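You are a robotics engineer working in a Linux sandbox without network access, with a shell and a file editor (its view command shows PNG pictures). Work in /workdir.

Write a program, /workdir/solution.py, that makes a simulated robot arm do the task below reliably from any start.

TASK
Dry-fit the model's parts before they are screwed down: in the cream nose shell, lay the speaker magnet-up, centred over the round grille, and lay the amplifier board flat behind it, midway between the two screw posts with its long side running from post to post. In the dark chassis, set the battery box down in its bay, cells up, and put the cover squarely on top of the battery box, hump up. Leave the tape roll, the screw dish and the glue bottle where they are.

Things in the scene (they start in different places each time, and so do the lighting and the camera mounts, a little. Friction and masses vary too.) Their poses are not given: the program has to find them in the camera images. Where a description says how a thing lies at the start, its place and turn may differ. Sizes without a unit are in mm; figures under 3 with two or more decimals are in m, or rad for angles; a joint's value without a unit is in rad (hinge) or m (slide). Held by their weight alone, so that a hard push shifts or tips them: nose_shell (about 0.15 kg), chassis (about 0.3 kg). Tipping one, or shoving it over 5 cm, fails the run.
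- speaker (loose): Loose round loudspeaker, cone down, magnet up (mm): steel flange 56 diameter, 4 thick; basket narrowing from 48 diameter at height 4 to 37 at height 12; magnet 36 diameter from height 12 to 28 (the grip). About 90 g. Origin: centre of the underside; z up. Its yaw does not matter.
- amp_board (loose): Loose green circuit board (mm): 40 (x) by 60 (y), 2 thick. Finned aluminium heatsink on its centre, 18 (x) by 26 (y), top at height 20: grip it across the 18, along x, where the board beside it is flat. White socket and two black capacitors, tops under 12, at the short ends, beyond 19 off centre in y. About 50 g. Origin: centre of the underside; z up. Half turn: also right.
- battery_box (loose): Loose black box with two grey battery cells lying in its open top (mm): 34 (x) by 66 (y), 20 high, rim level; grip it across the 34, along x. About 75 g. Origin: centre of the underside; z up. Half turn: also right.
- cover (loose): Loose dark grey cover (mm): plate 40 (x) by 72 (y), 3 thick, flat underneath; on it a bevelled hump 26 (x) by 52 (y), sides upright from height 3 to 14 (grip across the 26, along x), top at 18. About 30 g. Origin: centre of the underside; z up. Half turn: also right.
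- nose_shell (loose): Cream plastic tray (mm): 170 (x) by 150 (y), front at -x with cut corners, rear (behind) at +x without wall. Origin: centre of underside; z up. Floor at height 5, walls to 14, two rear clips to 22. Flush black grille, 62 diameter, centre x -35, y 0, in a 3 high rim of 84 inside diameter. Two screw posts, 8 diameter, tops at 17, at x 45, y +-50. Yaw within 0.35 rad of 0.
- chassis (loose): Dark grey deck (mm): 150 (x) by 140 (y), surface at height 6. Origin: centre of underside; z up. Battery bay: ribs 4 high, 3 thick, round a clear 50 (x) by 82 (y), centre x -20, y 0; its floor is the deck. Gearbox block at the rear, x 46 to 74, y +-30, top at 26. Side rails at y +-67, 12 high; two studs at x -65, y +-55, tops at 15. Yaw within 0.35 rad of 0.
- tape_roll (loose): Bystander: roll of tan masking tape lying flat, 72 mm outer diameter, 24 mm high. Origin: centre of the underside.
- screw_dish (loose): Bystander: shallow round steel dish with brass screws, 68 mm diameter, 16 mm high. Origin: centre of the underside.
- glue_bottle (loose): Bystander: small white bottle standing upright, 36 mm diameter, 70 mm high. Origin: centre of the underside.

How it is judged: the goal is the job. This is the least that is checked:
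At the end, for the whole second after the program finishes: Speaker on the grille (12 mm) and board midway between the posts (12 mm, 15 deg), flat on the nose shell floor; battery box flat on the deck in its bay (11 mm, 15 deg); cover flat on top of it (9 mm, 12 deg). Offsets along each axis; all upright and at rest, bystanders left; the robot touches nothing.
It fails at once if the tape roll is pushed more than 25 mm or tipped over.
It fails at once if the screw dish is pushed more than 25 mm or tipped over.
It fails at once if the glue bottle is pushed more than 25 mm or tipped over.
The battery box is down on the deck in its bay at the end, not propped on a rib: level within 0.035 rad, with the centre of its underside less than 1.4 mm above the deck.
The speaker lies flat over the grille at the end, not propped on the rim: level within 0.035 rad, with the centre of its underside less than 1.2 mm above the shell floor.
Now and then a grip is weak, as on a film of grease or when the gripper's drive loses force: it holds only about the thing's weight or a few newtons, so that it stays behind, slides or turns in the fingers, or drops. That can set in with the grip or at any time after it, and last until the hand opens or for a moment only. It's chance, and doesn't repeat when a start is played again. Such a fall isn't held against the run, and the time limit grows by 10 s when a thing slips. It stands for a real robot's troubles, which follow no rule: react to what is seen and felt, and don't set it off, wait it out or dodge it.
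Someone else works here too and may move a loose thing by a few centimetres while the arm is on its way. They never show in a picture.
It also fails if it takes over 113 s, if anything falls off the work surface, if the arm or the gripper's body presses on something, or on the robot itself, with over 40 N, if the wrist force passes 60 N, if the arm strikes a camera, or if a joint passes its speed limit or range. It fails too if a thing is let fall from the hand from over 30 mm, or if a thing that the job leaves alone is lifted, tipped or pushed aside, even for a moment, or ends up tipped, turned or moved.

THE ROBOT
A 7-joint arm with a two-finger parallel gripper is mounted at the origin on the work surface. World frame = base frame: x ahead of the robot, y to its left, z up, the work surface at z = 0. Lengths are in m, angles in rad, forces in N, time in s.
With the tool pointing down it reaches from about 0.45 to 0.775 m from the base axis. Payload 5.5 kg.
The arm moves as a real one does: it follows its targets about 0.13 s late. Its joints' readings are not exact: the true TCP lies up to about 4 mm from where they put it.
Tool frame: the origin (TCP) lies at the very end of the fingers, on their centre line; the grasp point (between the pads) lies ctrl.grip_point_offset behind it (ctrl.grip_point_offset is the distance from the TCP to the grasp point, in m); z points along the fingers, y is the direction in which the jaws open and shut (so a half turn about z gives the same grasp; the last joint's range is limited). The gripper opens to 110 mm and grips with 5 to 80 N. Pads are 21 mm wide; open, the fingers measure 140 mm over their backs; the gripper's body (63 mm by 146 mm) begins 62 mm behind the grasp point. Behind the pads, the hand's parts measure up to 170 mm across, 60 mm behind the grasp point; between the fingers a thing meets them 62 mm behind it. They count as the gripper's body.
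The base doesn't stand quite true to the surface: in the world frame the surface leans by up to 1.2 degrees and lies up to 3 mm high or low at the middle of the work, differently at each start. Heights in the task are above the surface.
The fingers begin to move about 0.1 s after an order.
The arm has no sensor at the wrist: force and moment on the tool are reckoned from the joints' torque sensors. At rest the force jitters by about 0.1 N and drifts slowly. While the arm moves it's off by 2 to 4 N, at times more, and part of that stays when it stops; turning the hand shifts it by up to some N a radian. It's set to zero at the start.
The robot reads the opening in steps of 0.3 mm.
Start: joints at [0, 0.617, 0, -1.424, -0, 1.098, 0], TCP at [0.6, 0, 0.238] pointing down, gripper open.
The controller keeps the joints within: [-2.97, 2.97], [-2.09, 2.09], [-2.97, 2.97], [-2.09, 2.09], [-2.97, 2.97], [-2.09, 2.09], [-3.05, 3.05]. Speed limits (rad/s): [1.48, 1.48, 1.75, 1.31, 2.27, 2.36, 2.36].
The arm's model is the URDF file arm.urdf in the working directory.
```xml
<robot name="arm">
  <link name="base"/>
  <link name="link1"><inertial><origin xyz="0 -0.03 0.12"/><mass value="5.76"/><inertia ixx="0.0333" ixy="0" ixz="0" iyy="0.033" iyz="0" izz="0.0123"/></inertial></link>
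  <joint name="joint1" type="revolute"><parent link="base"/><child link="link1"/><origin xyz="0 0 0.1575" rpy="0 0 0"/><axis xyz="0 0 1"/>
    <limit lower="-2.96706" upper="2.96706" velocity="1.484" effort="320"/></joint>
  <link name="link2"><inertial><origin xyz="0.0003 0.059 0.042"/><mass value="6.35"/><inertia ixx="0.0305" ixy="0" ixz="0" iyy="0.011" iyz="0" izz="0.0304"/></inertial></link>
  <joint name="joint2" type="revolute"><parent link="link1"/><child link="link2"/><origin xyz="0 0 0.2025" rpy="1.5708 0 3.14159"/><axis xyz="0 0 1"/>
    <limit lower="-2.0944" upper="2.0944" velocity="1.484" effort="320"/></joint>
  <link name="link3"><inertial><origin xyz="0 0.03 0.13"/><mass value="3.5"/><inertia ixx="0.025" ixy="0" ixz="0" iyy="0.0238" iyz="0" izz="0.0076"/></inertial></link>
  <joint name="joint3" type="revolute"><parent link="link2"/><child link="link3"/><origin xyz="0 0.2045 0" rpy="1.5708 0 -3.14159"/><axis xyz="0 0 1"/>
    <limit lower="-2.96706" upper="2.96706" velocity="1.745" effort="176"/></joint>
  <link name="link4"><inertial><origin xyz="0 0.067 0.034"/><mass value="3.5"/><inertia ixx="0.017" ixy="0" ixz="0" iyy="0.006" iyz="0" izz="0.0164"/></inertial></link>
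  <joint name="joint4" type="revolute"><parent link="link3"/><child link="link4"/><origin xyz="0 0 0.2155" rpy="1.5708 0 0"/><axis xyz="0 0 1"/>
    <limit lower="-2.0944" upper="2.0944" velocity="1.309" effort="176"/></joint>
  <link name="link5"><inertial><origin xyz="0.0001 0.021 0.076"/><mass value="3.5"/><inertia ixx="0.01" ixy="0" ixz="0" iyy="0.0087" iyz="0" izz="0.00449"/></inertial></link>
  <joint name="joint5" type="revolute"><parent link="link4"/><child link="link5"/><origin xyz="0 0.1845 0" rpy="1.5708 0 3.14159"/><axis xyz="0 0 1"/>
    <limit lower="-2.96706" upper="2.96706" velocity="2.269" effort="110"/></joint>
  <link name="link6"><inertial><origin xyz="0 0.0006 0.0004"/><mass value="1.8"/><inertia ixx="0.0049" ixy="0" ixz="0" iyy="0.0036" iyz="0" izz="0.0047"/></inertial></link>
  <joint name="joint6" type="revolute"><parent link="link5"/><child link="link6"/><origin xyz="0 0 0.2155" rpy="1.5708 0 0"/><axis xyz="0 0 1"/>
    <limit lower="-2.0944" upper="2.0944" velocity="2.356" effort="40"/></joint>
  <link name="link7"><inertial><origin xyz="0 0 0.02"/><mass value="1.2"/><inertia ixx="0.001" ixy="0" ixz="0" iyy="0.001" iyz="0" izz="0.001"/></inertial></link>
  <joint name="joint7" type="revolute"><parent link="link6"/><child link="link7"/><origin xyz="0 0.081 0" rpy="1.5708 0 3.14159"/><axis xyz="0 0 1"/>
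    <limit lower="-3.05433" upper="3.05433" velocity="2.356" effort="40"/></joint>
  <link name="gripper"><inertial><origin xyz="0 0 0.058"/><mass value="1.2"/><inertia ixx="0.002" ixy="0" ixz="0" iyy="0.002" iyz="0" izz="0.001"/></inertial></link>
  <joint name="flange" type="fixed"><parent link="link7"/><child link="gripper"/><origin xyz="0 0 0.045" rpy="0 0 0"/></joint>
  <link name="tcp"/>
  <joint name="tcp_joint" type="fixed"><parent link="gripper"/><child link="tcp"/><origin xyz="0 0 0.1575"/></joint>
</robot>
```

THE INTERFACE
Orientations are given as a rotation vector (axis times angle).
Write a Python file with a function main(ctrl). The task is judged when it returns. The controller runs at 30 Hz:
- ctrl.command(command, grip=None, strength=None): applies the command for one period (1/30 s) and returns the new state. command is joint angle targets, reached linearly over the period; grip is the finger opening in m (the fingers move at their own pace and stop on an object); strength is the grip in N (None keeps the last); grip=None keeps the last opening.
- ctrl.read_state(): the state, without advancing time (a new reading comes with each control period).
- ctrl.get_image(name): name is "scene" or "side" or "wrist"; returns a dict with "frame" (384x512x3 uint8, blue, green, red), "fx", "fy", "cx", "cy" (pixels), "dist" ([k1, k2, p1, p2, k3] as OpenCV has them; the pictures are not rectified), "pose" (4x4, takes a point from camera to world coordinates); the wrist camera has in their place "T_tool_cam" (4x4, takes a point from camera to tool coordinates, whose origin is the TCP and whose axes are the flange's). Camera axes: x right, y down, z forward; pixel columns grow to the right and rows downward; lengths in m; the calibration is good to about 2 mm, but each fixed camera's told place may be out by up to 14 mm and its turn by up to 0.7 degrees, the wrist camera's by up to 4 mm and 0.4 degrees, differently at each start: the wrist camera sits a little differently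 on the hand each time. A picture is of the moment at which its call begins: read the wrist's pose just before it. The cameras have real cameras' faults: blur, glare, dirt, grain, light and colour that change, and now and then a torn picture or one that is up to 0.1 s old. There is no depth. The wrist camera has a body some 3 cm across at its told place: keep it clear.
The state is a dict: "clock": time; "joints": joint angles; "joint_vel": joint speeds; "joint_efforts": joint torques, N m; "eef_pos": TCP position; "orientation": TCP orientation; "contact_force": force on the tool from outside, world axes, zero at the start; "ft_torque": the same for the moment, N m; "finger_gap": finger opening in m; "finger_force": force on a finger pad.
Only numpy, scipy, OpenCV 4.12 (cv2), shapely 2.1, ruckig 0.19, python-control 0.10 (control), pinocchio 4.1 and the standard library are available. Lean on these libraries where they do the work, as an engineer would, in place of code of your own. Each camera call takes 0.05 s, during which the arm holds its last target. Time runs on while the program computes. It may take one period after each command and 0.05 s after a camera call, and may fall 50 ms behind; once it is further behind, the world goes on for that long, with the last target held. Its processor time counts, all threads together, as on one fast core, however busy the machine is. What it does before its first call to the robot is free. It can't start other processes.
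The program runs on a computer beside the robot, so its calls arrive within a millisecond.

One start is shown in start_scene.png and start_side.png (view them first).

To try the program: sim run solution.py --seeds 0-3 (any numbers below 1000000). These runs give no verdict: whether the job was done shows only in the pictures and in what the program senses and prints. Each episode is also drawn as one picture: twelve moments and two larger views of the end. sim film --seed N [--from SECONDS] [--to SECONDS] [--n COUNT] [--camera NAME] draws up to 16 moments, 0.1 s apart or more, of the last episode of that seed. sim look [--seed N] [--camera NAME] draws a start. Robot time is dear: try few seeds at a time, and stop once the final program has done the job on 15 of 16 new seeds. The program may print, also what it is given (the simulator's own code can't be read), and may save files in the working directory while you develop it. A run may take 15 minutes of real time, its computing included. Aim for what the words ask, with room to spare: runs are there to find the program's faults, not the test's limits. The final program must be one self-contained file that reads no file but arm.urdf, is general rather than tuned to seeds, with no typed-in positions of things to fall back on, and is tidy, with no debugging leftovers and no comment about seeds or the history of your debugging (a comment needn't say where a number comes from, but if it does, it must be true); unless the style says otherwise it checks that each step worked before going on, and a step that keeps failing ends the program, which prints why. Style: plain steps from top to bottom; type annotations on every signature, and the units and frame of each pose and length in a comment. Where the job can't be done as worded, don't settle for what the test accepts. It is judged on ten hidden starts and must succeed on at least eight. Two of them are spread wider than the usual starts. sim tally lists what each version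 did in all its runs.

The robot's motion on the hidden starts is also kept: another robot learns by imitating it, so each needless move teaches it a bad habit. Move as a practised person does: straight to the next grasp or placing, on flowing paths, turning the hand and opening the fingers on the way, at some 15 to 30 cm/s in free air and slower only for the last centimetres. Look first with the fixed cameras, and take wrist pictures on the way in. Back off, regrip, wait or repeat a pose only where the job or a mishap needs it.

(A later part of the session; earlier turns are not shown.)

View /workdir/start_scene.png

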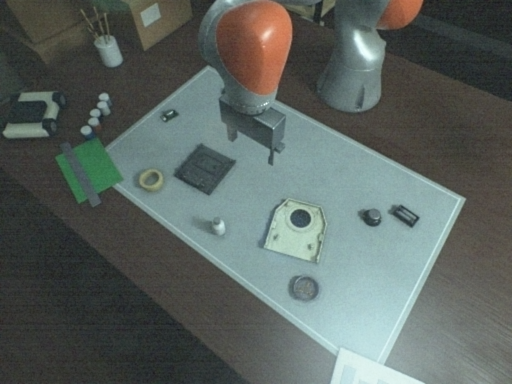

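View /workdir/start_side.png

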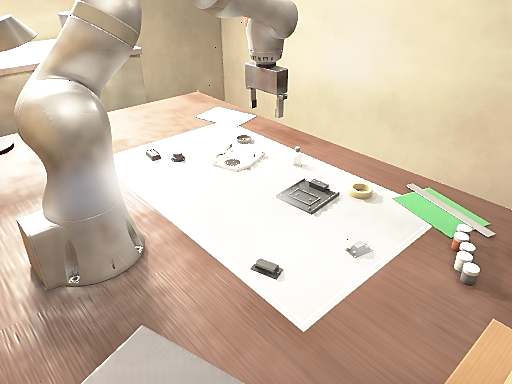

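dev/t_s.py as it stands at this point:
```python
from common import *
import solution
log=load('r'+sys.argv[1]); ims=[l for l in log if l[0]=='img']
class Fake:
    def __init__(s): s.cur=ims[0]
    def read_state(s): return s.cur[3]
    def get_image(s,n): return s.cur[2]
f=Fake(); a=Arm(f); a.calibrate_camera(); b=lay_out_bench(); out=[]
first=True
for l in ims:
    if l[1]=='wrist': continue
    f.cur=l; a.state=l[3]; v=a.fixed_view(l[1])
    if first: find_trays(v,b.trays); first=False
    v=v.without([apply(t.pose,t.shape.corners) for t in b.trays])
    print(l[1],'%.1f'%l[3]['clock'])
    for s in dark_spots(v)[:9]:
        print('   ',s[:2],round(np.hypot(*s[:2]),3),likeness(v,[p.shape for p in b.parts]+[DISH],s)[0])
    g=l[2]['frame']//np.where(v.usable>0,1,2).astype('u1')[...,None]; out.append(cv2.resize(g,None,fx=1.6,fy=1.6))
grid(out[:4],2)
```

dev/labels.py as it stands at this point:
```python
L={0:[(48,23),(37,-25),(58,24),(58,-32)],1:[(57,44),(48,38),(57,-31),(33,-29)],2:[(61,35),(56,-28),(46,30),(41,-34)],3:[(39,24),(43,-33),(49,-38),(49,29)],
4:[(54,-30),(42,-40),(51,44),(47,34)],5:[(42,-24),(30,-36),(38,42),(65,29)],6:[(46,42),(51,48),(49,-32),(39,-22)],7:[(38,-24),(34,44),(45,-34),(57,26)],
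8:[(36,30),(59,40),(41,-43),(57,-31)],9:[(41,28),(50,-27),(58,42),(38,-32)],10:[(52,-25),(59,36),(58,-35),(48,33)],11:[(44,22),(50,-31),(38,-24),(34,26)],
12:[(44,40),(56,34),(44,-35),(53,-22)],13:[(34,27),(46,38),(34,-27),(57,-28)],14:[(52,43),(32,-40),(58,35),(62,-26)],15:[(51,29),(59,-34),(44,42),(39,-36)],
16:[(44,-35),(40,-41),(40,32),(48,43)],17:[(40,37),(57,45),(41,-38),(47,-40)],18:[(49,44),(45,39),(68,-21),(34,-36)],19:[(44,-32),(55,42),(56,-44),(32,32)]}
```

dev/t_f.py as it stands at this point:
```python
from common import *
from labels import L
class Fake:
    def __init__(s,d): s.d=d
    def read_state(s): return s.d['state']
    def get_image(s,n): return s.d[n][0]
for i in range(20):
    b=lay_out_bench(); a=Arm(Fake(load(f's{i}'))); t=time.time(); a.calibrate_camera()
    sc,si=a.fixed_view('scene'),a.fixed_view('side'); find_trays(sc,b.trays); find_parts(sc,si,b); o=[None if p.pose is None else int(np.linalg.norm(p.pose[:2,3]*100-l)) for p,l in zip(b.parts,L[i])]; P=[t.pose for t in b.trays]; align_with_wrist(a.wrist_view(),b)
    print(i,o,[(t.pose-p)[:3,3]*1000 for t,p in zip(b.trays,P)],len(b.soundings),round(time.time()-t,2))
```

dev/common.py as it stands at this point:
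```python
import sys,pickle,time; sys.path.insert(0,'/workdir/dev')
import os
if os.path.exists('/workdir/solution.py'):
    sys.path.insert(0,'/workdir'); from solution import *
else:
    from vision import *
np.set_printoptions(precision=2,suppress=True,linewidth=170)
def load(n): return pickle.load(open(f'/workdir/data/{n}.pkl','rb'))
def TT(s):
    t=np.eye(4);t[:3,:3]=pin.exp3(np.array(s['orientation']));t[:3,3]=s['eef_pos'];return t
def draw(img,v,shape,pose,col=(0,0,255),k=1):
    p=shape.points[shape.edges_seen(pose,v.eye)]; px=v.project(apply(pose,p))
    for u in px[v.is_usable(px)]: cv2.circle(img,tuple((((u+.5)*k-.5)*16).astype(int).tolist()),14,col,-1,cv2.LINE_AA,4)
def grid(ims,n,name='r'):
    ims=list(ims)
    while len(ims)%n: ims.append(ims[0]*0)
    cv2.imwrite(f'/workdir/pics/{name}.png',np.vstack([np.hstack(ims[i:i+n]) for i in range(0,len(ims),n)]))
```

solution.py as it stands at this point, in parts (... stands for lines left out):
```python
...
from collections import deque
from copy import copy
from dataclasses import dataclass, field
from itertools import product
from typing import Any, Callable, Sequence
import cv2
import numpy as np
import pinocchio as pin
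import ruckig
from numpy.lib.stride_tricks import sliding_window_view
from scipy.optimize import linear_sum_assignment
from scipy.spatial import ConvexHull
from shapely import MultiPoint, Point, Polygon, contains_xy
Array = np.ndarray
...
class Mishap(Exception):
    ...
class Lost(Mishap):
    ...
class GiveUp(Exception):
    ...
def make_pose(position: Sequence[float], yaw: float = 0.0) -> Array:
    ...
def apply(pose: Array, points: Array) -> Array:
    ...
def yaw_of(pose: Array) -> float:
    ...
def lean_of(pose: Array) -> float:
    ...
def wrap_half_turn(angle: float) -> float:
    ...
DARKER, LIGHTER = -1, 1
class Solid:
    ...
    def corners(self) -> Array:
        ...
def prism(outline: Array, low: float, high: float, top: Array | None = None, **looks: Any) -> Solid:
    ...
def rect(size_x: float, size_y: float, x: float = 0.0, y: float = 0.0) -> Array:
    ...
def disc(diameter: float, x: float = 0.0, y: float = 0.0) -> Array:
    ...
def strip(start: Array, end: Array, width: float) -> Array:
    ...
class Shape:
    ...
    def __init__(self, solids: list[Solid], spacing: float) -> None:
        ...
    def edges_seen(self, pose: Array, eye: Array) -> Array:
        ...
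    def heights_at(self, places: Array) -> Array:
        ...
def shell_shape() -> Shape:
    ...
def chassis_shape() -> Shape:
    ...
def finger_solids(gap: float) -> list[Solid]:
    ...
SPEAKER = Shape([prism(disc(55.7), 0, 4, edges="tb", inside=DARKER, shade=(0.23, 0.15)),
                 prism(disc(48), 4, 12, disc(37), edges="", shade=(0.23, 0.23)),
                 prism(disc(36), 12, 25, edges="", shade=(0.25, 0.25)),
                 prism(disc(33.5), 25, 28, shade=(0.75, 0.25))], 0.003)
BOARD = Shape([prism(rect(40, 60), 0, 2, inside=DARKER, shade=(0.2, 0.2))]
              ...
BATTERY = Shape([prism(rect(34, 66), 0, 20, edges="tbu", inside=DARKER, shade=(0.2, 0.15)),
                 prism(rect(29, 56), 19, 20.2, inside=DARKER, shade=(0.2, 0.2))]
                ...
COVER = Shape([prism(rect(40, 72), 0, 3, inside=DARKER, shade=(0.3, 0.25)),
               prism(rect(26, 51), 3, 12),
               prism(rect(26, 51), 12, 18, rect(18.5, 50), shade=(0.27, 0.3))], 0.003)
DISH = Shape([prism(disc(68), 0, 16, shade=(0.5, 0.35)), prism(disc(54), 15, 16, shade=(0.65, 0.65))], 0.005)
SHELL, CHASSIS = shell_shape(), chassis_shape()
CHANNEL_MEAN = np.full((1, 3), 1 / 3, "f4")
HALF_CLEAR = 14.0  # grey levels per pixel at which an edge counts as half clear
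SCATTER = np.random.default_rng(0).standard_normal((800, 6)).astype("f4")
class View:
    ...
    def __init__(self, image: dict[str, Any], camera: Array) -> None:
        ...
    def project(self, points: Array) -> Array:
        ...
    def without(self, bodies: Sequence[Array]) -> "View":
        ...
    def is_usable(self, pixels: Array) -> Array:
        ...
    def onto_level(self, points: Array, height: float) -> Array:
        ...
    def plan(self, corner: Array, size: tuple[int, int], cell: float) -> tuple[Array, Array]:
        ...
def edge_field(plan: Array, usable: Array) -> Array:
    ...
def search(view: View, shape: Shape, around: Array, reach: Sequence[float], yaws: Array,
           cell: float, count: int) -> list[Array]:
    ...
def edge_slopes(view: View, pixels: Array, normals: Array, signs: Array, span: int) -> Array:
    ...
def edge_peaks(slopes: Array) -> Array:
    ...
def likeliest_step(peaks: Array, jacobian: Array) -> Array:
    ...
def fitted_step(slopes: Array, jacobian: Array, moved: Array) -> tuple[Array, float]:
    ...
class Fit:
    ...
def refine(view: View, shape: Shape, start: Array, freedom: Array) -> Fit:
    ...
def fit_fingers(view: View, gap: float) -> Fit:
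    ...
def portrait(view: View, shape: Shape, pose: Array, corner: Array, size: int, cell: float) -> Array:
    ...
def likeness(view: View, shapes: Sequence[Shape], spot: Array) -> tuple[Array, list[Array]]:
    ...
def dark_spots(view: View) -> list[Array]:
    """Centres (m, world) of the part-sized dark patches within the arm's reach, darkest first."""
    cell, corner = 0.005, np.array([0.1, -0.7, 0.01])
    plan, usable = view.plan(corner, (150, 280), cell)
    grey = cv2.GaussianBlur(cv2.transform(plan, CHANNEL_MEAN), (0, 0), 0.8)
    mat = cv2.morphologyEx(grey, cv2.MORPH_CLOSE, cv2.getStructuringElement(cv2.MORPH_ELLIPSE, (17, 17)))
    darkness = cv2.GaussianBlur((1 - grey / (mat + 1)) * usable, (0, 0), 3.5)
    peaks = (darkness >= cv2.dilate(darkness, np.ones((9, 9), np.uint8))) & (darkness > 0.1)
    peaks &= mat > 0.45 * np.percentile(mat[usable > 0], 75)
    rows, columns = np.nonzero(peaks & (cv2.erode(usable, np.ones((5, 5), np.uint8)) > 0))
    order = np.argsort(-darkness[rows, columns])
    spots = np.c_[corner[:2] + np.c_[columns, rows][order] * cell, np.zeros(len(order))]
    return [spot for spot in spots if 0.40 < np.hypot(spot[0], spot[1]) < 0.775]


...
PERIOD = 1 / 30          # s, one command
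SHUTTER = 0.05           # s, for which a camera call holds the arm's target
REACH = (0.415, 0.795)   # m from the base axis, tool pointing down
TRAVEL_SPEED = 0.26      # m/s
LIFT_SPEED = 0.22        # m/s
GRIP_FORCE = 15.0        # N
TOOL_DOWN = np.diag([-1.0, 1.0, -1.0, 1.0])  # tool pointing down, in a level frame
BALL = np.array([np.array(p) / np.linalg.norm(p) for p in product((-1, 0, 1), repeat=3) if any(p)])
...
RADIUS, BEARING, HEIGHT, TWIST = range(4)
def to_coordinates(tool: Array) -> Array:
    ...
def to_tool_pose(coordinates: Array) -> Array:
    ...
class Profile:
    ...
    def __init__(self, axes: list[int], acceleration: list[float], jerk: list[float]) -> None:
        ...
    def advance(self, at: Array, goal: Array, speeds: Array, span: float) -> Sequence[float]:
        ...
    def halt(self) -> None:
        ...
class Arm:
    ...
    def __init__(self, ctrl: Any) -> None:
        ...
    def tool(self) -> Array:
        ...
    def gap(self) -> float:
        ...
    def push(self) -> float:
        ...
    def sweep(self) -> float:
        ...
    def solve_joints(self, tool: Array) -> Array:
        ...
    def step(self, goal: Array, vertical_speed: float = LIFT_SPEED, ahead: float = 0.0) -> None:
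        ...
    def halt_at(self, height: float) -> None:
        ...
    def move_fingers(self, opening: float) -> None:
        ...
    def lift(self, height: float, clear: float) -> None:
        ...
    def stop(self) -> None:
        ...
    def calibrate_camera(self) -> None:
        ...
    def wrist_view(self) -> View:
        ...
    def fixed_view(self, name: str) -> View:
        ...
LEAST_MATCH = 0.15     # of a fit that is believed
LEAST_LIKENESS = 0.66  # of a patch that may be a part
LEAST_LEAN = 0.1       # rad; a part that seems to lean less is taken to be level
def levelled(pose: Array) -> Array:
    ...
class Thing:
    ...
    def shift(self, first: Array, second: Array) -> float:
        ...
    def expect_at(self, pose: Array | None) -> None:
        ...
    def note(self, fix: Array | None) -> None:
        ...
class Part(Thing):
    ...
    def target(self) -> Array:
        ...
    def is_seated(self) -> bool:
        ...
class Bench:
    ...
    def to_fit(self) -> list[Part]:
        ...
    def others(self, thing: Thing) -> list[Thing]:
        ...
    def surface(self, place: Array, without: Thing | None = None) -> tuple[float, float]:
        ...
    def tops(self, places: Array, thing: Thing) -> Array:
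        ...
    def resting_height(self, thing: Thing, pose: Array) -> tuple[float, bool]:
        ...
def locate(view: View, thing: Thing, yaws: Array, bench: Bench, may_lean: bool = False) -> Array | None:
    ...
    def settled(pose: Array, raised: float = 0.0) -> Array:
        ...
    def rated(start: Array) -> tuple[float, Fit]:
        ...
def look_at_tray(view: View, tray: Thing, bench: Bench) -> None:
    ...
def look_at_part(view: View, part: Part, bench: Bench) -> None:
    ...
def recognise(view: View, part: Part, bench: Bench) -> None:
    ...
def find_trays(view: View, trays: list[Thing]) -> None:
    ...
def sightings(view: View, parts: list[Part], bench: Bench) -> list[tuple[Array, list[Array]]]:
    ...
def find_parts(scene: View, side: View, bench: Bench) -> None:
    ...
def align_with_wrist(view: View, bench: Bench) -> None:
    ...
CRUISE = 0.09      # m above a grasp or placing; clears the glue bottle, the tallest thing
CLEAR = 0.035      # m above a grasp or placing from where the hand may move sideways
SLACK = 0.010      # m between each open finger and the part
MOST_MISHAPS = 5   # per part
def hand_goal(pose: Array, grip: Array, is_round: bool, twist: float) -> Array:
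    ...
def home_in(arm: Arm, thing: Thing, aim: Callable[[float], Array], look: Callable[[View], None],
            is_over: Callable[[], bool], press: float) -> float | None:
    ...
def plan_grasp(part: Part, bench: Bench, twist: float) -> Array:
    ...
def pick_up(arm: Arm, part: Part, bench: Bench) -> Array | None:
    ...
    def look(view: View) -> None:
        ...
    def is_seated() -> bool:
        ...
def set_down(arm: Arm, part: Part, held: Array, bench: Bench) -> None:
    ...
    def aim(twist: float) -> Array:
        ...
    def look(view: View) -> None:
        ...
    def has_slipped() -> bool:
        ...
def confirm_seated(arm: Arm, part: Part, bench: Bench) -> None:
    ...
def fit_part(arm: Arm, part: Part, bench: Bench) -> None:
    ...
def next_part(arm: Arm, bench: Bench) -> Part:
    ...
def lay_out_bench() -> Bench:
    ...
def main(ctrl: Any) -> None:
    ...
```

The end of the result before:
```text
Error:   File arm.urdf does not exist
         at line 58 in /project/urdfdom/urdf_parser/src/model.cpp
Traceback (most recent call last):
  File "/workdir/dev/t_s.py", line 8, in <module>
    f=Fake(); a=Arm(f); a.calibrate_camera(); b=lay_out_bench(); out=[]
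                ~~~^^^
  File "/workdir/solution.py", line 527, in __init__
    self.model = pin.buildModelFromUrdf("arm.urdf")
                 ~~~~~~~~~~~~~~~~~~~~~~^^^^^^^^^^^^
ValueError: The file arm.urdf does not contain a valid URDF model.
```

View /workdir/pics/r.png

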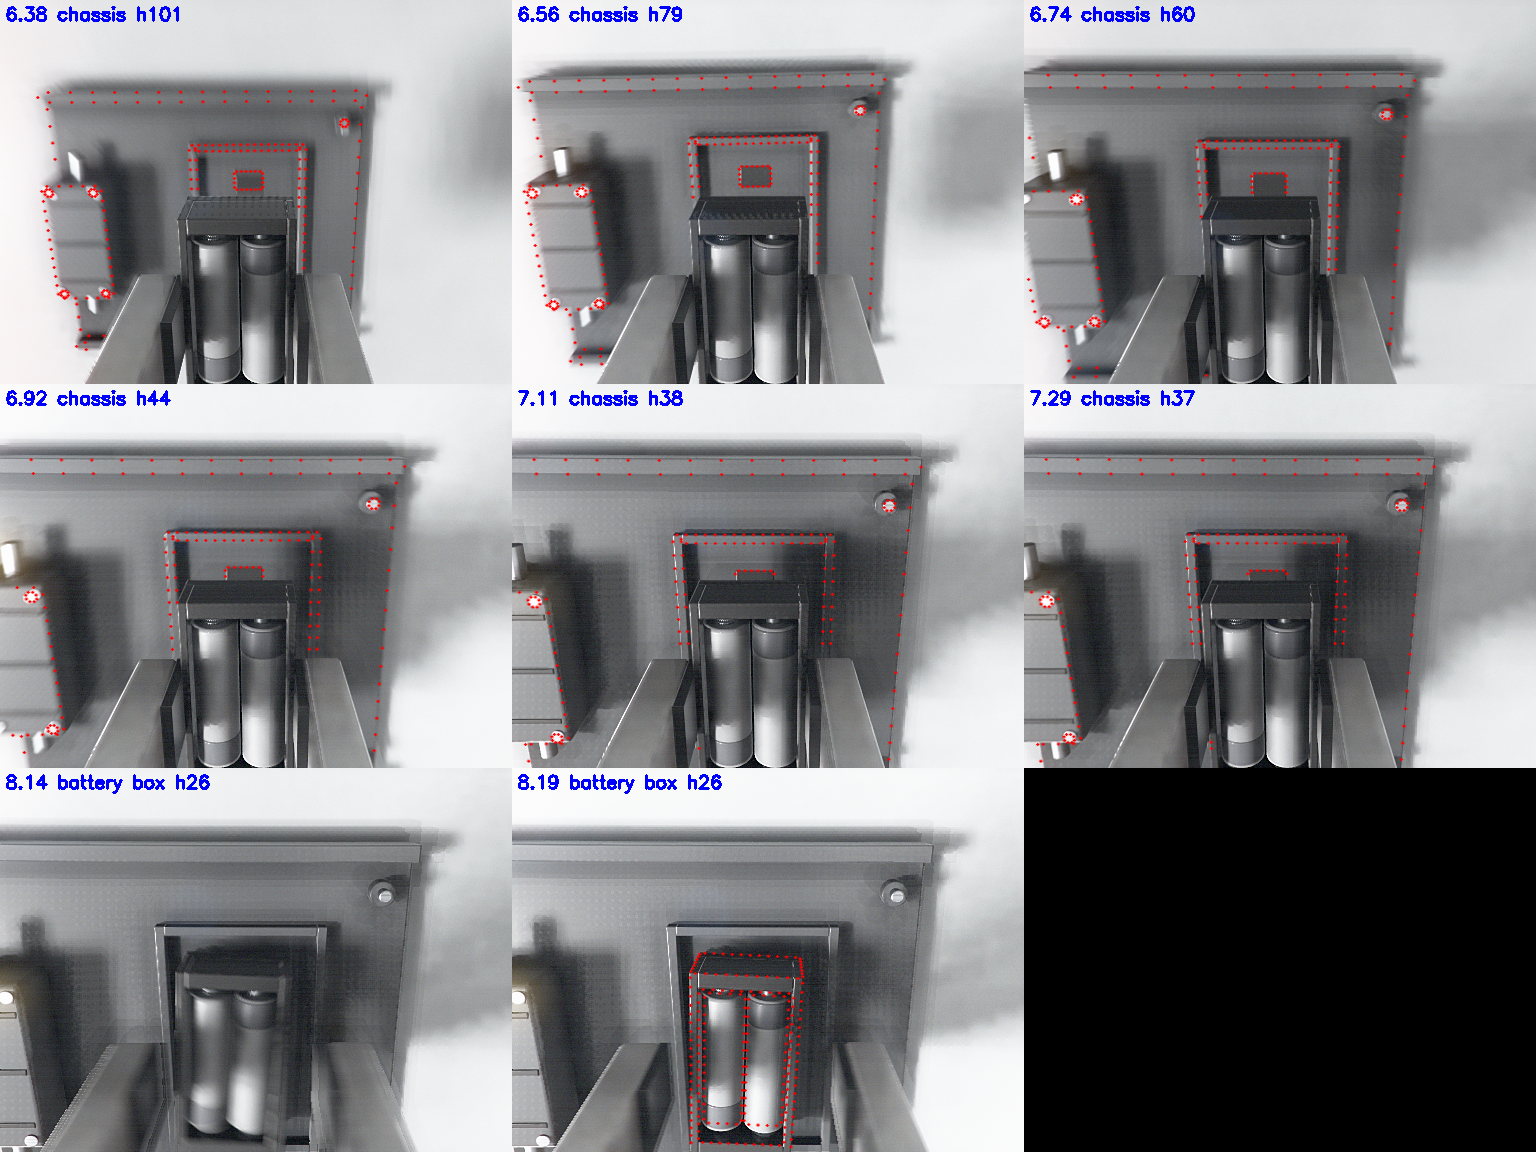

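```bash
cd /workdir && export OMP_NUM_THREADS=1 OPENBLAS_NUM_THREADS=1; python3 dev/t_s.py 21; python3 - <<'E'
import sys; sys.path.insert(0,'dev')
from labels import L
import numpy as np
a=np.array([L[i] for i in range(20)]); r=np.hypot(a[...,0],a[...,1]); print(np.sort(r.ravel()).round()); print(np.sort(np.degrees(np.arctan2(a[...,1],a[...,0])).ravel()).round())
E
```

```text
scene 0.1
    [0.4  0.27] 0.478 [0.93 0.83 0.73 0.8  0.65]
    [ 0.57 -0.29] 0.64 [0.76 0.87 0.81 0.97 0.61]
    [ 0.77 -0.05] 0.767 [0.56 0.57 0.77 0.7  0.87]
    [0.68 0.3 ] 0.746 [0.46 0.51 0.4  0.54 0.36]
    [0.71 0.26] 0.761 [0.28 0.32 0.31 0.46 0.31]
    [ 0.65 -0.12] 0.657 [0.37 0.35 0.5  0.38 0.34]
    [ 0.62 -0.22] 0.66 [0.51 0.49 0.37 0.53 0.37]
    [ 0.54 -0.07] 0.54 [0.31 0.3  0.3  0.36 0.17]
side 0.2
    [0.37 0.24] 0.441 [0.93 0.8  0.58 0.8  0.55]
    [ 0.74 -0.06] 0.742 [0.68 0.62 0.7  0.72 0.63]
    [0.66 0.23] 0.693 [0.61 0.61 0.64 0.59 0.47]
    [ 0.41 -0.24] 0.475 [0.84 0.91 0.55 0.79 0.47]
    [ 0.55 -0.31] 0.627 [0.74 0.85 0.72 0.92 0.57]
    [ 0.6  -0.19] 0.636 [0.6  0.65 0.53 0.66 0.37]
    [0.68 0.28] 0.74 [0.65 0.86 0.43 0.69 0.52]
    [ 0.53 -0.1 ] 0.539 [0.5  0.54 0.41 0.61 0.35]
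    [ 0.49 -0.21] 0.538 [0.35 0.34 0.53 0.33 0.2 ]
scene 3.3
    [0.4  0.27] 0.478 [0.94 0.83 0.72 0.79 0.65]
    [ 0.57 -0.29] 0.64 [0.75 0.86 0.84 0.97 0.62]
    [ 0.77 -0.05] 0.767 [0.57 0.58 0.76 0.7  0.87]
    [0.68 0.3 ] 0.746 [0.46 0.51 0.4  0.54 0.36]
    [ 0.65 -0.12] 0.661 [0.35 0.34 0.43 0.35 0.29]
    [0.71 0.26] 0.761 [0.28 0.31 0.31 0.45 0.29]
    [ 0.54 -0.07] 0.54 [0.29 0.28 0.29 0.34 0.15]
    [ 0.62 -0.22] 0.663 [0.47 0.47 0.39 0.52 0.41]
    [ 0.5  -0.19] 0.537 [0.52 0.53 0.42 0.56 0.38]
side 3.3
    [0.37 0.24] 0.441 [0.92 0.8  0.54 0.77 0.52]
    [ 0.54 -0.3 ] 0.62 [0.72 0.8  0.71 0.93 0.49]
    [0.66 0.23] 0.693 [0.59 0.6  0.61 0.58 0.44]
    [ 0.4  -0.25] 0.472 [0.77 0.76 0.67 0.85 0.51]
    [0.68 0.28] 0.74 [0.64 0.86 0.41 0.67 0.49]
    [ 0.73 -0.09] 0.741 [0.74 0.61 0.66 0.76 0.46]
    [ 0.6  -0.21] 0.64 [0.72 0.74 0.65 0.87 0.58]
scene 10.1
    [ 0.57 -0.29] 0.64 [0.76 0.86 0.83 0.97 0.62]
    [ 0.77 -0.05] 0.767 [0.56 0.57 0.76 0.7  0.87]
    [0.68 0.3 ] 0.746 [0.45 0.5  0.4  0.54 0.36]
    [ 0.65 -0.12] 0.657 [0.37 0.35 0.5  0.39 0.35]
    [0.71 0.26] 0.761 [0.28 0.31 0.31 0.45 0.29]
    [ 0.54 -0.07] 0.54 [0.3  0.3  0.29 0.35 0.16]
    [ 0.62 -0.22] 0.663 [0.48 0.49 0.39 0.53 0.41]
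side 10.2
    [ 0.73 -0.06] 0.738 [0.7  0.64 0.76 0.73 0.62]
    [0.37 0.23] 0.436 [0.84 0.74 0.7  0.81 0.54]
    [ 0.54 -0.3 ] 0.62 [0.72 0.81 0.71 0.93 0.5 ]
    [0.66 0.23] 0.693 [0.61 0.65 0.63 0.59 0.46]
    [ 0.6 -0.2] 0.632 [0.6  0.57 0.45 0.62 0.34]
    [0.68 0.28] 0.74 [0.65 0.87 0.43 0.69 0.52]
    [ 0.53 -0.1 ] 0.539 [0.51 0.54 0.4  0.61 0.35]
    [ 0.49 -0.21] 0.538 [0.35 0.33 0.51 0.31 0.2 ]
scene 14.3
    [ 0.57 -0.29] 0.64 [0.76 0.87 0.83 0.97 0.62]
    [ 0.77 -0.05] 0.767 [0.56 0.58 0.76 0.7  0.87]
    [0.68 0.3 ] 0.746 [0.45 0.5  0.4  0.54 0.36]
    [ 0.65 -0.12] 0.657 [0.37 0.35 0.5  0.38 0.35]
    [0.71 0.26] 0.761 [0.28 0.31 0.31 0.45 0.29]
    [ 0.62 -0.22] 0.663 [0.48 0.48 0.39 0.53 0.41]
    [ 0.54 -0.08] 0.541 [0.35 0.34 0.32 0.37 0.21]
side 14.3
    [ 0.73 -0.06] 0.738 [0.69 0.64 0.75 0.72 0.62]
    [ 0.54 -0.3 ] 0.62 [0.72 0.81 0.7  0.93 0.5 ]
    [0.66 0.23] 0.693 [0.63 0.6  0.62 0.59 0.45]
    [ 0.6  -0.19] 0.636 [0.58 0.62 0.5  0.62 0.37]
    [0.68 0.28] 0.74 [0.6  0.84 0.47 0.67 0.42]
    [ 0.54 -0.1 ] 0.545 [0.49 0.54 0.5  0.58 0.32]
    [ 0.49 -0.21] 0.538 [0.34 0.35 0.54 0.37 0.19]
scene 14.9
    [ 0.57 -0.29] 0.64 [0.76 0.87 0.83 0.97 0.62]
    [ 0.77 -0.05] 0.767 [0.57 0.58 0.76 0.7  0.87]
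    [0.68 0.3 ] 0.746 [0.45 0.5  0.4  0.54 0.36]
    [ 0.65 -0.12] 0.657 [0.37 0.35 0.5  0.38 0.35]
    [0.71 0.26] 0.761 [0.27 0.31 0.31 0.45 0.29]
    [ 0.62 -0.22] 0.663 [0.48 0.48 0.39 0.53 0.41]
    [ 0.54 -0.07] 0.54 [0.28 0.28 0.28 0.34 0.14]
side 14.9
    [ 0.74 -0.06] 0.742 [0.68 0.63 0.69 0.72 0.61]
    [ 0.54 -0.3 ] 0.62 [0.71 0.81 0.71 0.92 0.5 ]
    [0.66 0.23] 0.693 [0.65 0.62 0.65 0.6  0.47]
    [ 0.6 -0.2] 0.632 [0.61 0.59 0.46 0.61 0.35]
    [0.68 0.28] 0.738 [0.61 0.87 0.41 0.68 0.61]
    [ 0.53 -0.1 ] 0.539 [0.51 0.54 0.39 0.61 0.35]
    [ 0.49 -0.21] 0.538 [0.35 0.39 0.53 0.37 0.19]
scene 15.5
    [ 0.57 -0.29] 0.64 [0.76 0.87 0.83 0.97 0.62]
    [ 0.77 -0.05] 0.767 [0.57 0.58 0.76 0.7  0.87]
    [0.68 0.3 ] 0.746 [0.46 0.51 0.4  0.54 0.36]
    [ 0.65 -0.12] 0.657 [0.37 0.35 0.5  0.38 0.35]
    [0.71 0.26] 0.761 [0.27 0.31 0.31 0.45 0.29]
    [ 0.54 -0.07] 0.54 [0.3  0.29 0.29 0.35 0.16]
    [ 0.62 -0.22] 0.663 [0.48 0.49 0.39 0.53 0.41]
    [ 0.5  -0.19] 0.537 [0.51 0.52 0.35 0.55 0.37]
side 15.5
    [ 0.73 -0.06] 0.738 [0.69 0.64 0.75 0.73 0.62]
    [ 0.54 -0.3 ] 0.62 [0.72 0.81 0.7  0.92 0.49]
    [0.66 0.23] 0.693 [0.66 0.66 0.65 0.62 0.49]
    [ 0.6 -0.2] 0.637 [0.61 0.61 0.46 0.6  0.37]
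    [0.68 0.28] 0.738 [0.65 0.87 0.5  0.71 0.66]
    [ 0.53 -0.1 ] 0.534 [0.52 0.53 0.4  0.59 0.33]
    [ 0.49 -0.21] 0.538 [0.35 0.37 0.52 0.37 0.18]
[43. 43. 43. 44. 45. 45. 45. 45. 45. 46. 47. 47. 48. 49. 50. 50. 50. 51.
 51. 53. 53. 53. 54. 54. 54. 55. 56. 56. 56. 56. 56. 57. 57. 57. 57. 57.
 58. 58. 58. 58. 59. 59. 59. 59. 59. 60. 60. 61. 61. 62. 62. 62. 62. 63.
 63. 63. 64. 64. 65. 65. 66. 66. 66. 67. 67. 67. 68. 68. 68. 69. 69. 70.
 70. 71. 71. 71. 71. 72. 72. 73.]
[-51. -50. -47. -46. -46. -44. -43. -43. -41. -40. -40. -40. -39. -39.
 -38. -38. -38. -38. -37. -36. -34. -33. -32. -32. -32. -31. -30. -30.
 -29. -29. -29. -29. -29. -28. -27. -26. -26. -23. -23. -17.  22.  24.
  25.  26.  27.  30.  30.  31.  31.  31.  31.  32.  33.  34.  34.  35.
  36.  36.  37.  37.  38.  38.  38.  38.  39.  40.  40.  40.  41.  41.
  42.  42.  42.  42.  43.  43.  44.  45.  48.  52.]
```

```bash
cd /workdir && export OMP_NUM_THREADS=1 OPENBLAS_NUM_THREADS=1; python3 - <<'E'
exec(open('dev/ed.py').read())
rep("if 0.40 < np.hypot(spot[0], spot[1]) < 0.775]","if 0.37 < np.hypot(spot[0], spot[1]) < 0.83]")
rep("view.plan(corner, (150, 280), cell)","view.plan(corner, (160, 280), cell)")
save()
E
python3 dev/t_s.py 21 | head -24; python3 dev/t_f.py
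```

View /workdir/pics/r.png

```text
scene 0.1
    [0.4  0.27] 0.478 [0.93 0.83 0.73 0.8  0.65]
    [ 0.57 -0.29] 0.64 [0.76 0.87 0.81 0.97 0.61]
    [ 0.77 -0.05] 0.767 [0.56 0.57 0.77 0.7  0.87]
    [0.68 0.3 ] 0.746 [0.46 0.51 0.4  0.54 0.36]
    [0.71 0.26] 0.761 [0.28 0.32 0.31 0.46 0.31]
    [ 0.65 -0.12] 0.657 [0.37 0.35 0.5  0.38 0.34]
    [ 0.62 -0.22] 0.66 [0.51 0.49 0.37 0.53 0.37]
    [ 0.54 -0.07] 0.54 [0.31 0.3  0.3  0.36 0.17]
side 0.2
    [0.37 0.24] 0.441 [0.93 0.8  0.58 0.8  0.55]
    [ 0.74 -0.06] 0.742 [0.68 0.62 0.7  0.72 0.63]
    [0.66 0.23] 0.693 [0.61 0.61 0.64 0.59 0.47]
    [ 0.41 -0.24] 0.475 [0.84 0.91 0.55 0.79 0.47]
    [ 0.55 -0.31] 0.627 [0.74 0.85 0.72 0.92 0.57]
    [ 0.6  -0.19] 0.636 [0.6  0.65 0.53 0.66 0.37]
    [0.68 0.28] 0.74 [0.65 0.86 0.43 0.69 0.52]
    [ 0.53 -0.1 ] 0.539 [0.5  0.54 0.41 0.61 0.35]
    [ 0.49 -0.21] 0.538 [0.35 0.34 0.53 0.33 0.2 ]
scene 3.3
    [0.4  0.27] 0.478 [0.94 0.83 0.72 0.79 0.65]
    [ 0.57 -0.29] 0.64 [0.75 0.86 0.84 0.97 0.62]
    [ 0.77 -0.05] 0.767 [0.57 0.58 0.76 0.7  0.87]
    [0.68 0.3 ] 0.746 [0.46 0.51 0.4  0.54 0.36]
0 [0, 1, 1, 0] [array([11.07,  3.02,  0.5 ]), array([18.12,  1.1 ,  6.33])] 2 0.46
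1 [1, 0, 1, 3] [array([-10.2 ,  -6.19,   2.97]), array([-10.2 ,  -6.19,   2.97])] 1 0.44
2 [1, 1, 1, 1] [array([  1.04, -18.12,   1.75]), array([  2.95, -14.82,   1.52])] 2 0.5
3 [1, 1, 1, 0] [array([-4.07, -3.7 ,  1.05]), array([-8.96, -3.05, -2.39])] 2 0.49
4 [1, 1, 0, 0] [array([13.45,  5.59,  7.27]), array([16.26,  0.35,  4.52])] 2 0.47
5 [4, 3, 1, 1] [array([-1.27,  1.01,  3.96]), array([ 0.65,  5.84, -0.19])] 2 0.47
6 [1, 1, 0, 62] [array([-6.74,  2.49,  6.35]), array([-6.74,  2.49,  6.35])] 1 0.41
7 [0, 0, 1, 1] [array([12.81, -8.97,  7.07]), array([15.12, -9.42,  2.45])] 2 0.5
8 [1, 1, 1, 1] [array([-10.6 ,   0.65,   3.8 ]), array([-16.16,   1.36,   2.5 ])] 2 0.47
9 [1, 1, 1, 2] [array([ 3.16, -3.82,  0.08]), array([  7.24, -12.49,   2.83])] 2 0.45
10 [0, 1, 1, 1] [array([ -0.87, -10.58,   4.31]), array([ -0.87, -10.58,   4.31])] 1 0.37
11 [1, 0, 49, 46] [array([6.52, 5.34, 3.43]), array([ 7.6 ,  3.85, -1.07])] 2 0.48
12 [1, 1, 0, 30] [array([-9.78, -2.87, -0.65]), array([-2.13, -2.21,  5.  ])] 2 0.47
13 [1, 0, 1, 0] [array([ 8.65, -6.94,  2.5 ]), array([ 8.65, -6.94,  2.5 ])] 1 0.4
14 [1, 3, 0, 1] [array([ 3.36, -9.92,  0.8 ]), array([  1.75, -13.9 ,   3.43])] 2 0.47
15 [1, 0, 0, 1] [array([0.96, 3.2 , 2.21]), array([ -1.66, -10.39,   3.8 ])] 2 0.49
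16 [1, 1, 0, 1] [array([ -9.57, -17.78,   5.04]), array([ -6.38, -23.86,   1.43])] 2 0.5
17 [1, 0, 2, 1] [array([-8.19, -3.39,  3.53]), array([-7.45, -3.29,  3.43])] 2 0.49
18 [0, 1, 1, 1] [array([-4.1 , -9.48,  5.64]), array([ -3.03, -13.27,   3.33])] 2 0.47
19 [1, 1, 2, 0] [array([  9.05, -11.63,  -0.34]), array([  9.05, -11.63,  -0.34])] 1 0.45
```

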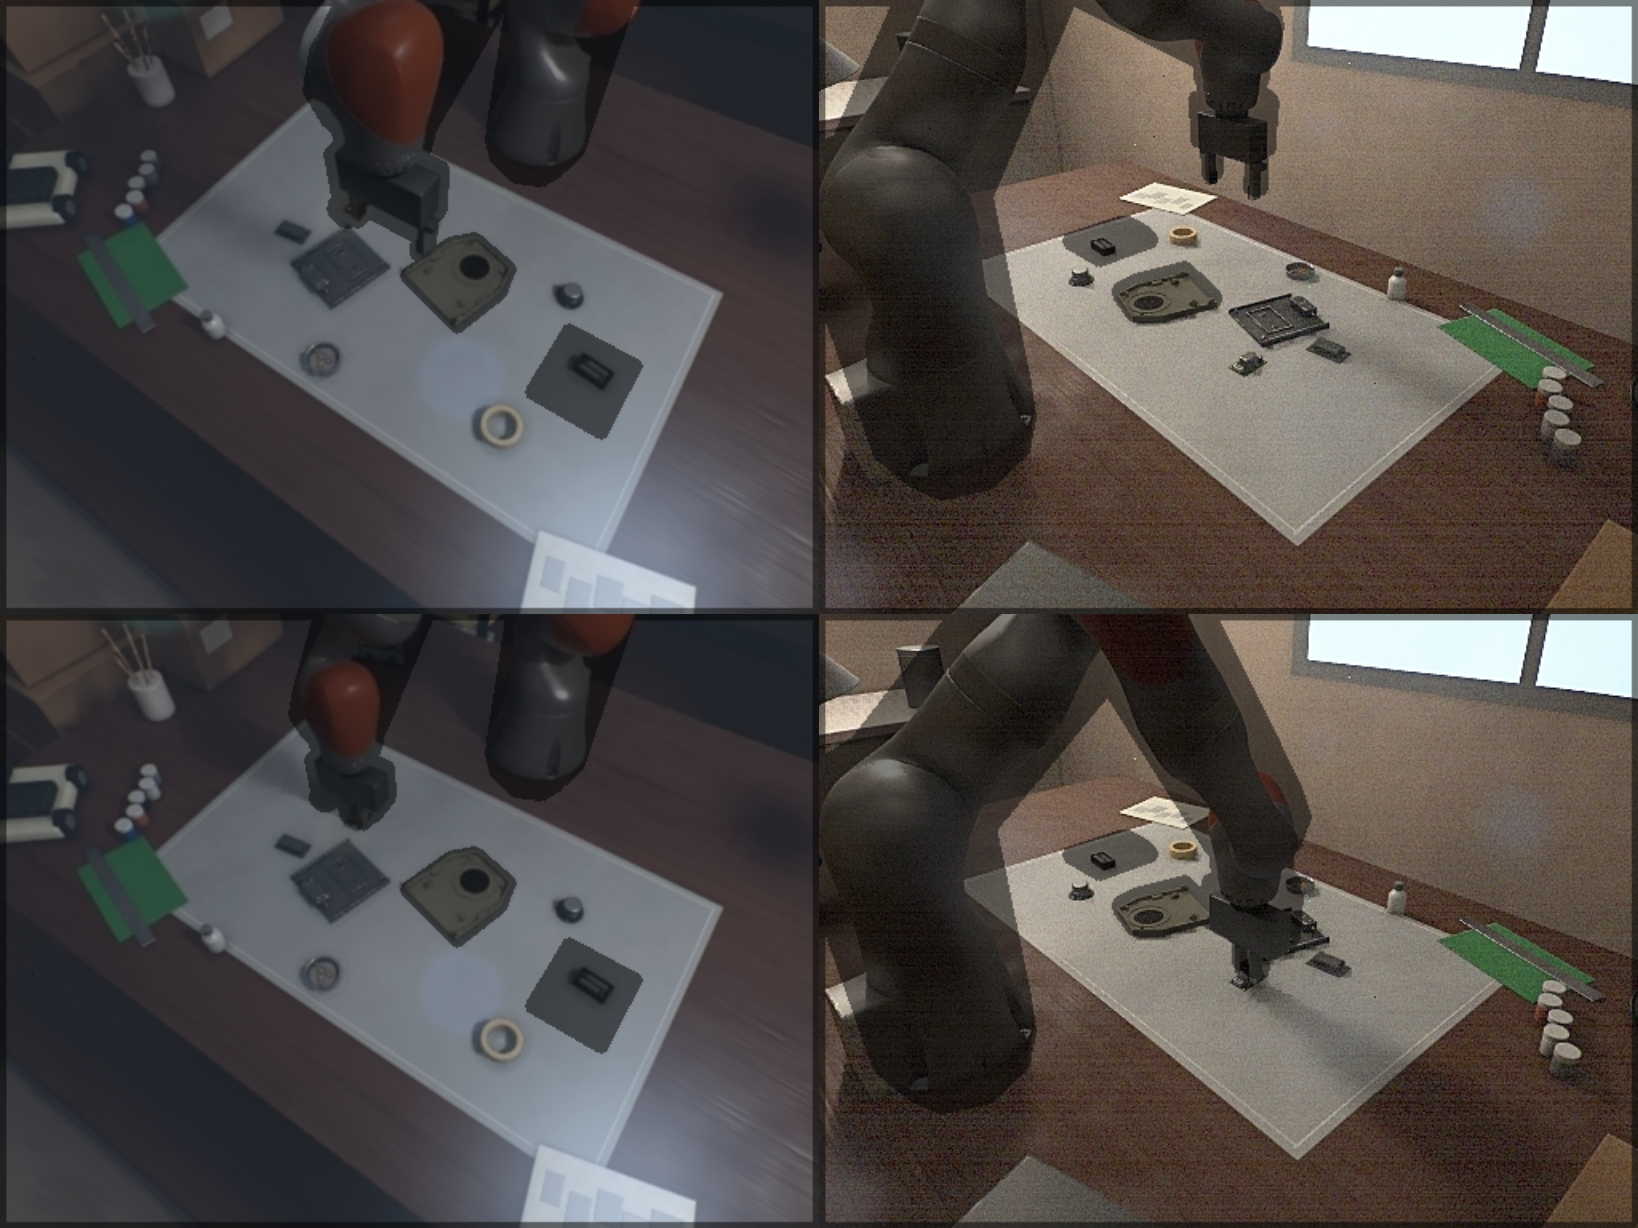

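```bash
cd /workdir && export OMP_NUM_THREADS=1 OPENBLAS_NUM_THREADS=1; python3 - <<'E'
exec(open('dev/ed.py').read())
rep("if 0.37 < np.hypot(spot[0], spot[1]) < 0.83]","if 0.40 < np.hypot(spot[0], spot[1]) < 0.775]")
rep("view.plan(corner, (160, 280), cell)","view.plan(corner, (150, 280), cell)")
save()
E
cat > dev/mk.py <<'E'
from common import *
for sd in sys.argv[1:]:
    log=load('r'+sd); ims=[l for l in log if l[0]=='img']; d={'state':ims[0][3]}
    for n in('scene','side','wrist'): d[n]=[next(l[2] for l in ims if l[1]==n)]
    pickle.dump(d,open(f'/workdir/data/s{sd}.pkl','wb'))
E
python3 dev/mk.py 20 21 22 23
cat > dev/t_b.py <<'E'
from common import *
class Fake:
    def __init__(s,d): s.d=d
    def read_state(s): return s.d['state']
    def get_image(s,n): return s.d[n][0]
def maps(view):
    cell, corner = 0.01, np.array([0.25, -0.55, 0.01])
    plan, usable = view.plan(corner, (71, 111), cell)
    mat=np.median(plan[15:56,15:96][usable[15:56,15:96]>0],axis=0)
    rel=plan/mat
    grey=rel.mean(axis=2)
    out=[]
    for f in (1-np.minimum(grey,1.1), (rel[...,1]-rel[...,0])*np.clip((grey-.5)*4,0,1)):
        u=usable.astype('f4')
        inner=cv2.blur(f*u,(13,13))/np.maximum(cv2.blur(u,(13,13)),.7)
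        m=inner-cv2.morphologyEx(inner,cv2.MORPH_OPEN,np.ones((17,17),'u1'))
        m[:14]=m[-14:]=0; m[:,:14]=m[:,-14:]=0
        out.append(m)
    return plan*np.where(usable>0,1,.3)[...,None],out,corner,cell
ims=[]
for i in range(24):
    b=lay_out_bench(); a=Arm(Fake(load(f's{i}'))); a.camera=np.asarray(a.ctrl.get_image('wrist')['T_tool_cam']); v=a.fixed_view(sys.argv[1]); find_trays(a.fixed_view('scene'),b.trays)
    p,ms,corner,cell=maps(v); o=[]
    for m,t in zip(ms,b.trays):
        r,c=np.unravel_index(m.argmax(),m.shape); pos=corner[:2]+np.array([c,r])*cell
        mm=m.copy(); mm[max(r-10,0):r+11,max(c-10,0):c+11]=0
        o+=[t.pose[:2,3],int(np.linalg.norm(pos-t.pose[:2,3])*1000),'%.3f %.2f'%(m.max(),mm.max()/m.max())]
    print(i,*o)
    ims.append(cv2.resize(np.hstack([np.clip(p*1.3,0,255)]+[cv2.cvtColor((m/m.max()*255).astype('f4'),cv2.COLOR_GRAY2BGR) for m in ms]).astype('u1'),None,fx=2,fy=2))
grid(ims,4)
E
python3 dev/t_b.py side; python3 dev/t_b.py scene
```

View /workdir/pics/r.png

```text
0 [ 0.56 -0.18] 7 0.428 0.43 [0.66 0.08] 510 0.071 0.72
1 [0.68 0.17] 55 0.420 0.40 [ 0.57 -0.12] 41 0.063 0.42
2 [ 0.59 -0.04] 10 0.411 0.41 [0.65 0.19] 620 0.048 0.88
3 [0.65 0.15] 39 0.381 0.53 [ 0.5  -0.03] 21 0.077 0.59
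4 [ 0.53 -0.04] 11 0.411 0.46 [0.6  0.14] 15 0.080 0.96
5 [0.55 0.17] 158 0.175 0.98 [ 0.47 -0.07] 477 0.067 0.39
6 [ 0.54 -0.04] 14 0.418 0.50 [0.51 0.22] 53 0.084 0.75
7 [0.66 0.15] 24 0.364 0.47 [ 0.56 -0.07] 420 0.088 0.60
8 [ 0.49 -0.16] 25 0.377 0.35 [0.5  0.04] 548 0.076 0.45
9 [0.65 0.16] 33 0.171 0.94 [ 0.6  -0.14] 331 0.068 0.69
10 [ 0.65 -0.22] 3 0.411 0.45 [0.68 0.1 ] 22 0.087 0.77
11 [ 0.56 -0.17] 13 0.290 0.59 [0.61 0.1 ] 551 0.082 0.68
12 [0.55 0.2 ] 34 0.329 0.58 [ 0.66 -0.05] 393 0.054 0.30
13 [0.64 0.21] 43 0.212 0.63 [ 0.53 -0.06] 10 0.073 0.44
14 [0.54 0.2 ] 45 0.205 0.97 [ 0.64 -0.04] 411 0.077 0.96
15 [0.49 0.1 ] 325 0.263 0.59 [ 0.49 -0.17] 401 0.036 0.77
16 [0.59 0.1 ] 31 0.287 0.71 [ 0.63 -0.2 ] 547 0.026 0.77
17 [ 0.6  -0.07] 22 0.441 0.40 [0.47 0.13] 11 0.097 0.49
18 [0.61 0.17] 16 0.226 0.75 [ 0.57 -0.06] 423 0.089 0.27
19 [0.59 0.23] 23 0.384 0.53 [ 0.54 -0.19] 361 0.047 0.84
20 [0.55 0.01] 2 0.448 0.35 [ 0.62 -0.17] 29 0.083 1.00
21 [0.53 0.37] 542 0.389 0.46 [0.46 0.07] 12 0.094 0.67
22 [0.52 0.15] 21 0.415 0.53 [ 0.58 -0.02] 228 0.068 0.71
23 [ 0.63 -0.16] 9 0.382 0.29 [0.53 0.07] 524 0.088 0.45
0 [ 0.56 -0.18] 10 0.418 0.44 [0.66 0.08] 21 0.077 0.96
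1 [0.68 0.17] 5 0.468 0.28 [ 0.57 -0.12] 25 0.084 0.60
2 [ 0.59 -0.04] 10 0.415 0.32 [0.65 0.19] 10 0.081 0.68
3 [0.65 0.15] 9 0.413 0.35 [ 0.5  -0.03] 13 0.110 0.50
4 [ 0.53 -0.04] 10 0.470 0.32 [0.6  0.14] 25 0.090 0.47
5 [0.55 0.17] 5 0.442 0.27 [ 0.47 -0.07] 18 0.110 0.42
6 [ 0.54 -0.04] 11 0.459 0.41 [0.51 0.22] 21 0.098 0.48
7 [0.66 0.15] 13 0.447 0.38 [ 0.56 -0.07] 21 0.098 0.76
8 [ 0.49 -0.16] 9 0.460 0.30 [0.5  0.04] 548 0.060 0.87
9 [0.65 0.16] 11 0.453 0.28 [ 0.6  -0.14] 337 0.087 0.95
10 [ 0.65 -0.22] 7 0.486 0.31 [0.68 0.1 ] 17 0.100 0.58
11 [ 0.56 -0.17] 5 0.429 0.44 [0.61 0.1 ] 16 0.099 0.59
12 [0.55 0.2 ] 4 0.369 0.38 [ 0.66 -0.05] 24 0.088 0.79
13 [0.64 0.21] 8 0.454 0.30 [ 0.53 -0.06] 20 0.089 0.54
14 [0.54 0.2 ] 7 0.354 0.52 [ 0.64 -0.04] 411 0.109 0.92
15 [0.49 0.1 ] 275 0.528 0.23 [ 0.49 -0.17] 282 0.097 0.57
16 [0.59 0.1 ] 3 0.420 0.47 [ 0.63 -0.2 ] 18 0.086 0.62
17 [ 0.6  -0.07] 9 0.403 0.39 [0.47 0.13] 23 0.048 0.89
18 [0.61 0.17] 6 0.419 0.40 [ 0.57 -0.06] 28 0.095 0.72
19 [0.59 0.23] 14 0.474 0.29 [ 0.54 -0.19] 15 0.085 0.51
20 [0.55 0.01] 2 0.449 0.27 [ 0.62 -0.17] 23 0.096 0.61
21 [0.53 0.37] 525 0.365 0.52 [0.46 0.07] 26 0.102 0.44
22 [0.52 0.15] 9 0.484 0.38 [ 0.58 -0.02] 16 0.092 0.65
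23 [ 0.63 -0.16] 12 0.433 0.23 [0.53 0.07] 13 0.111 0.80
```

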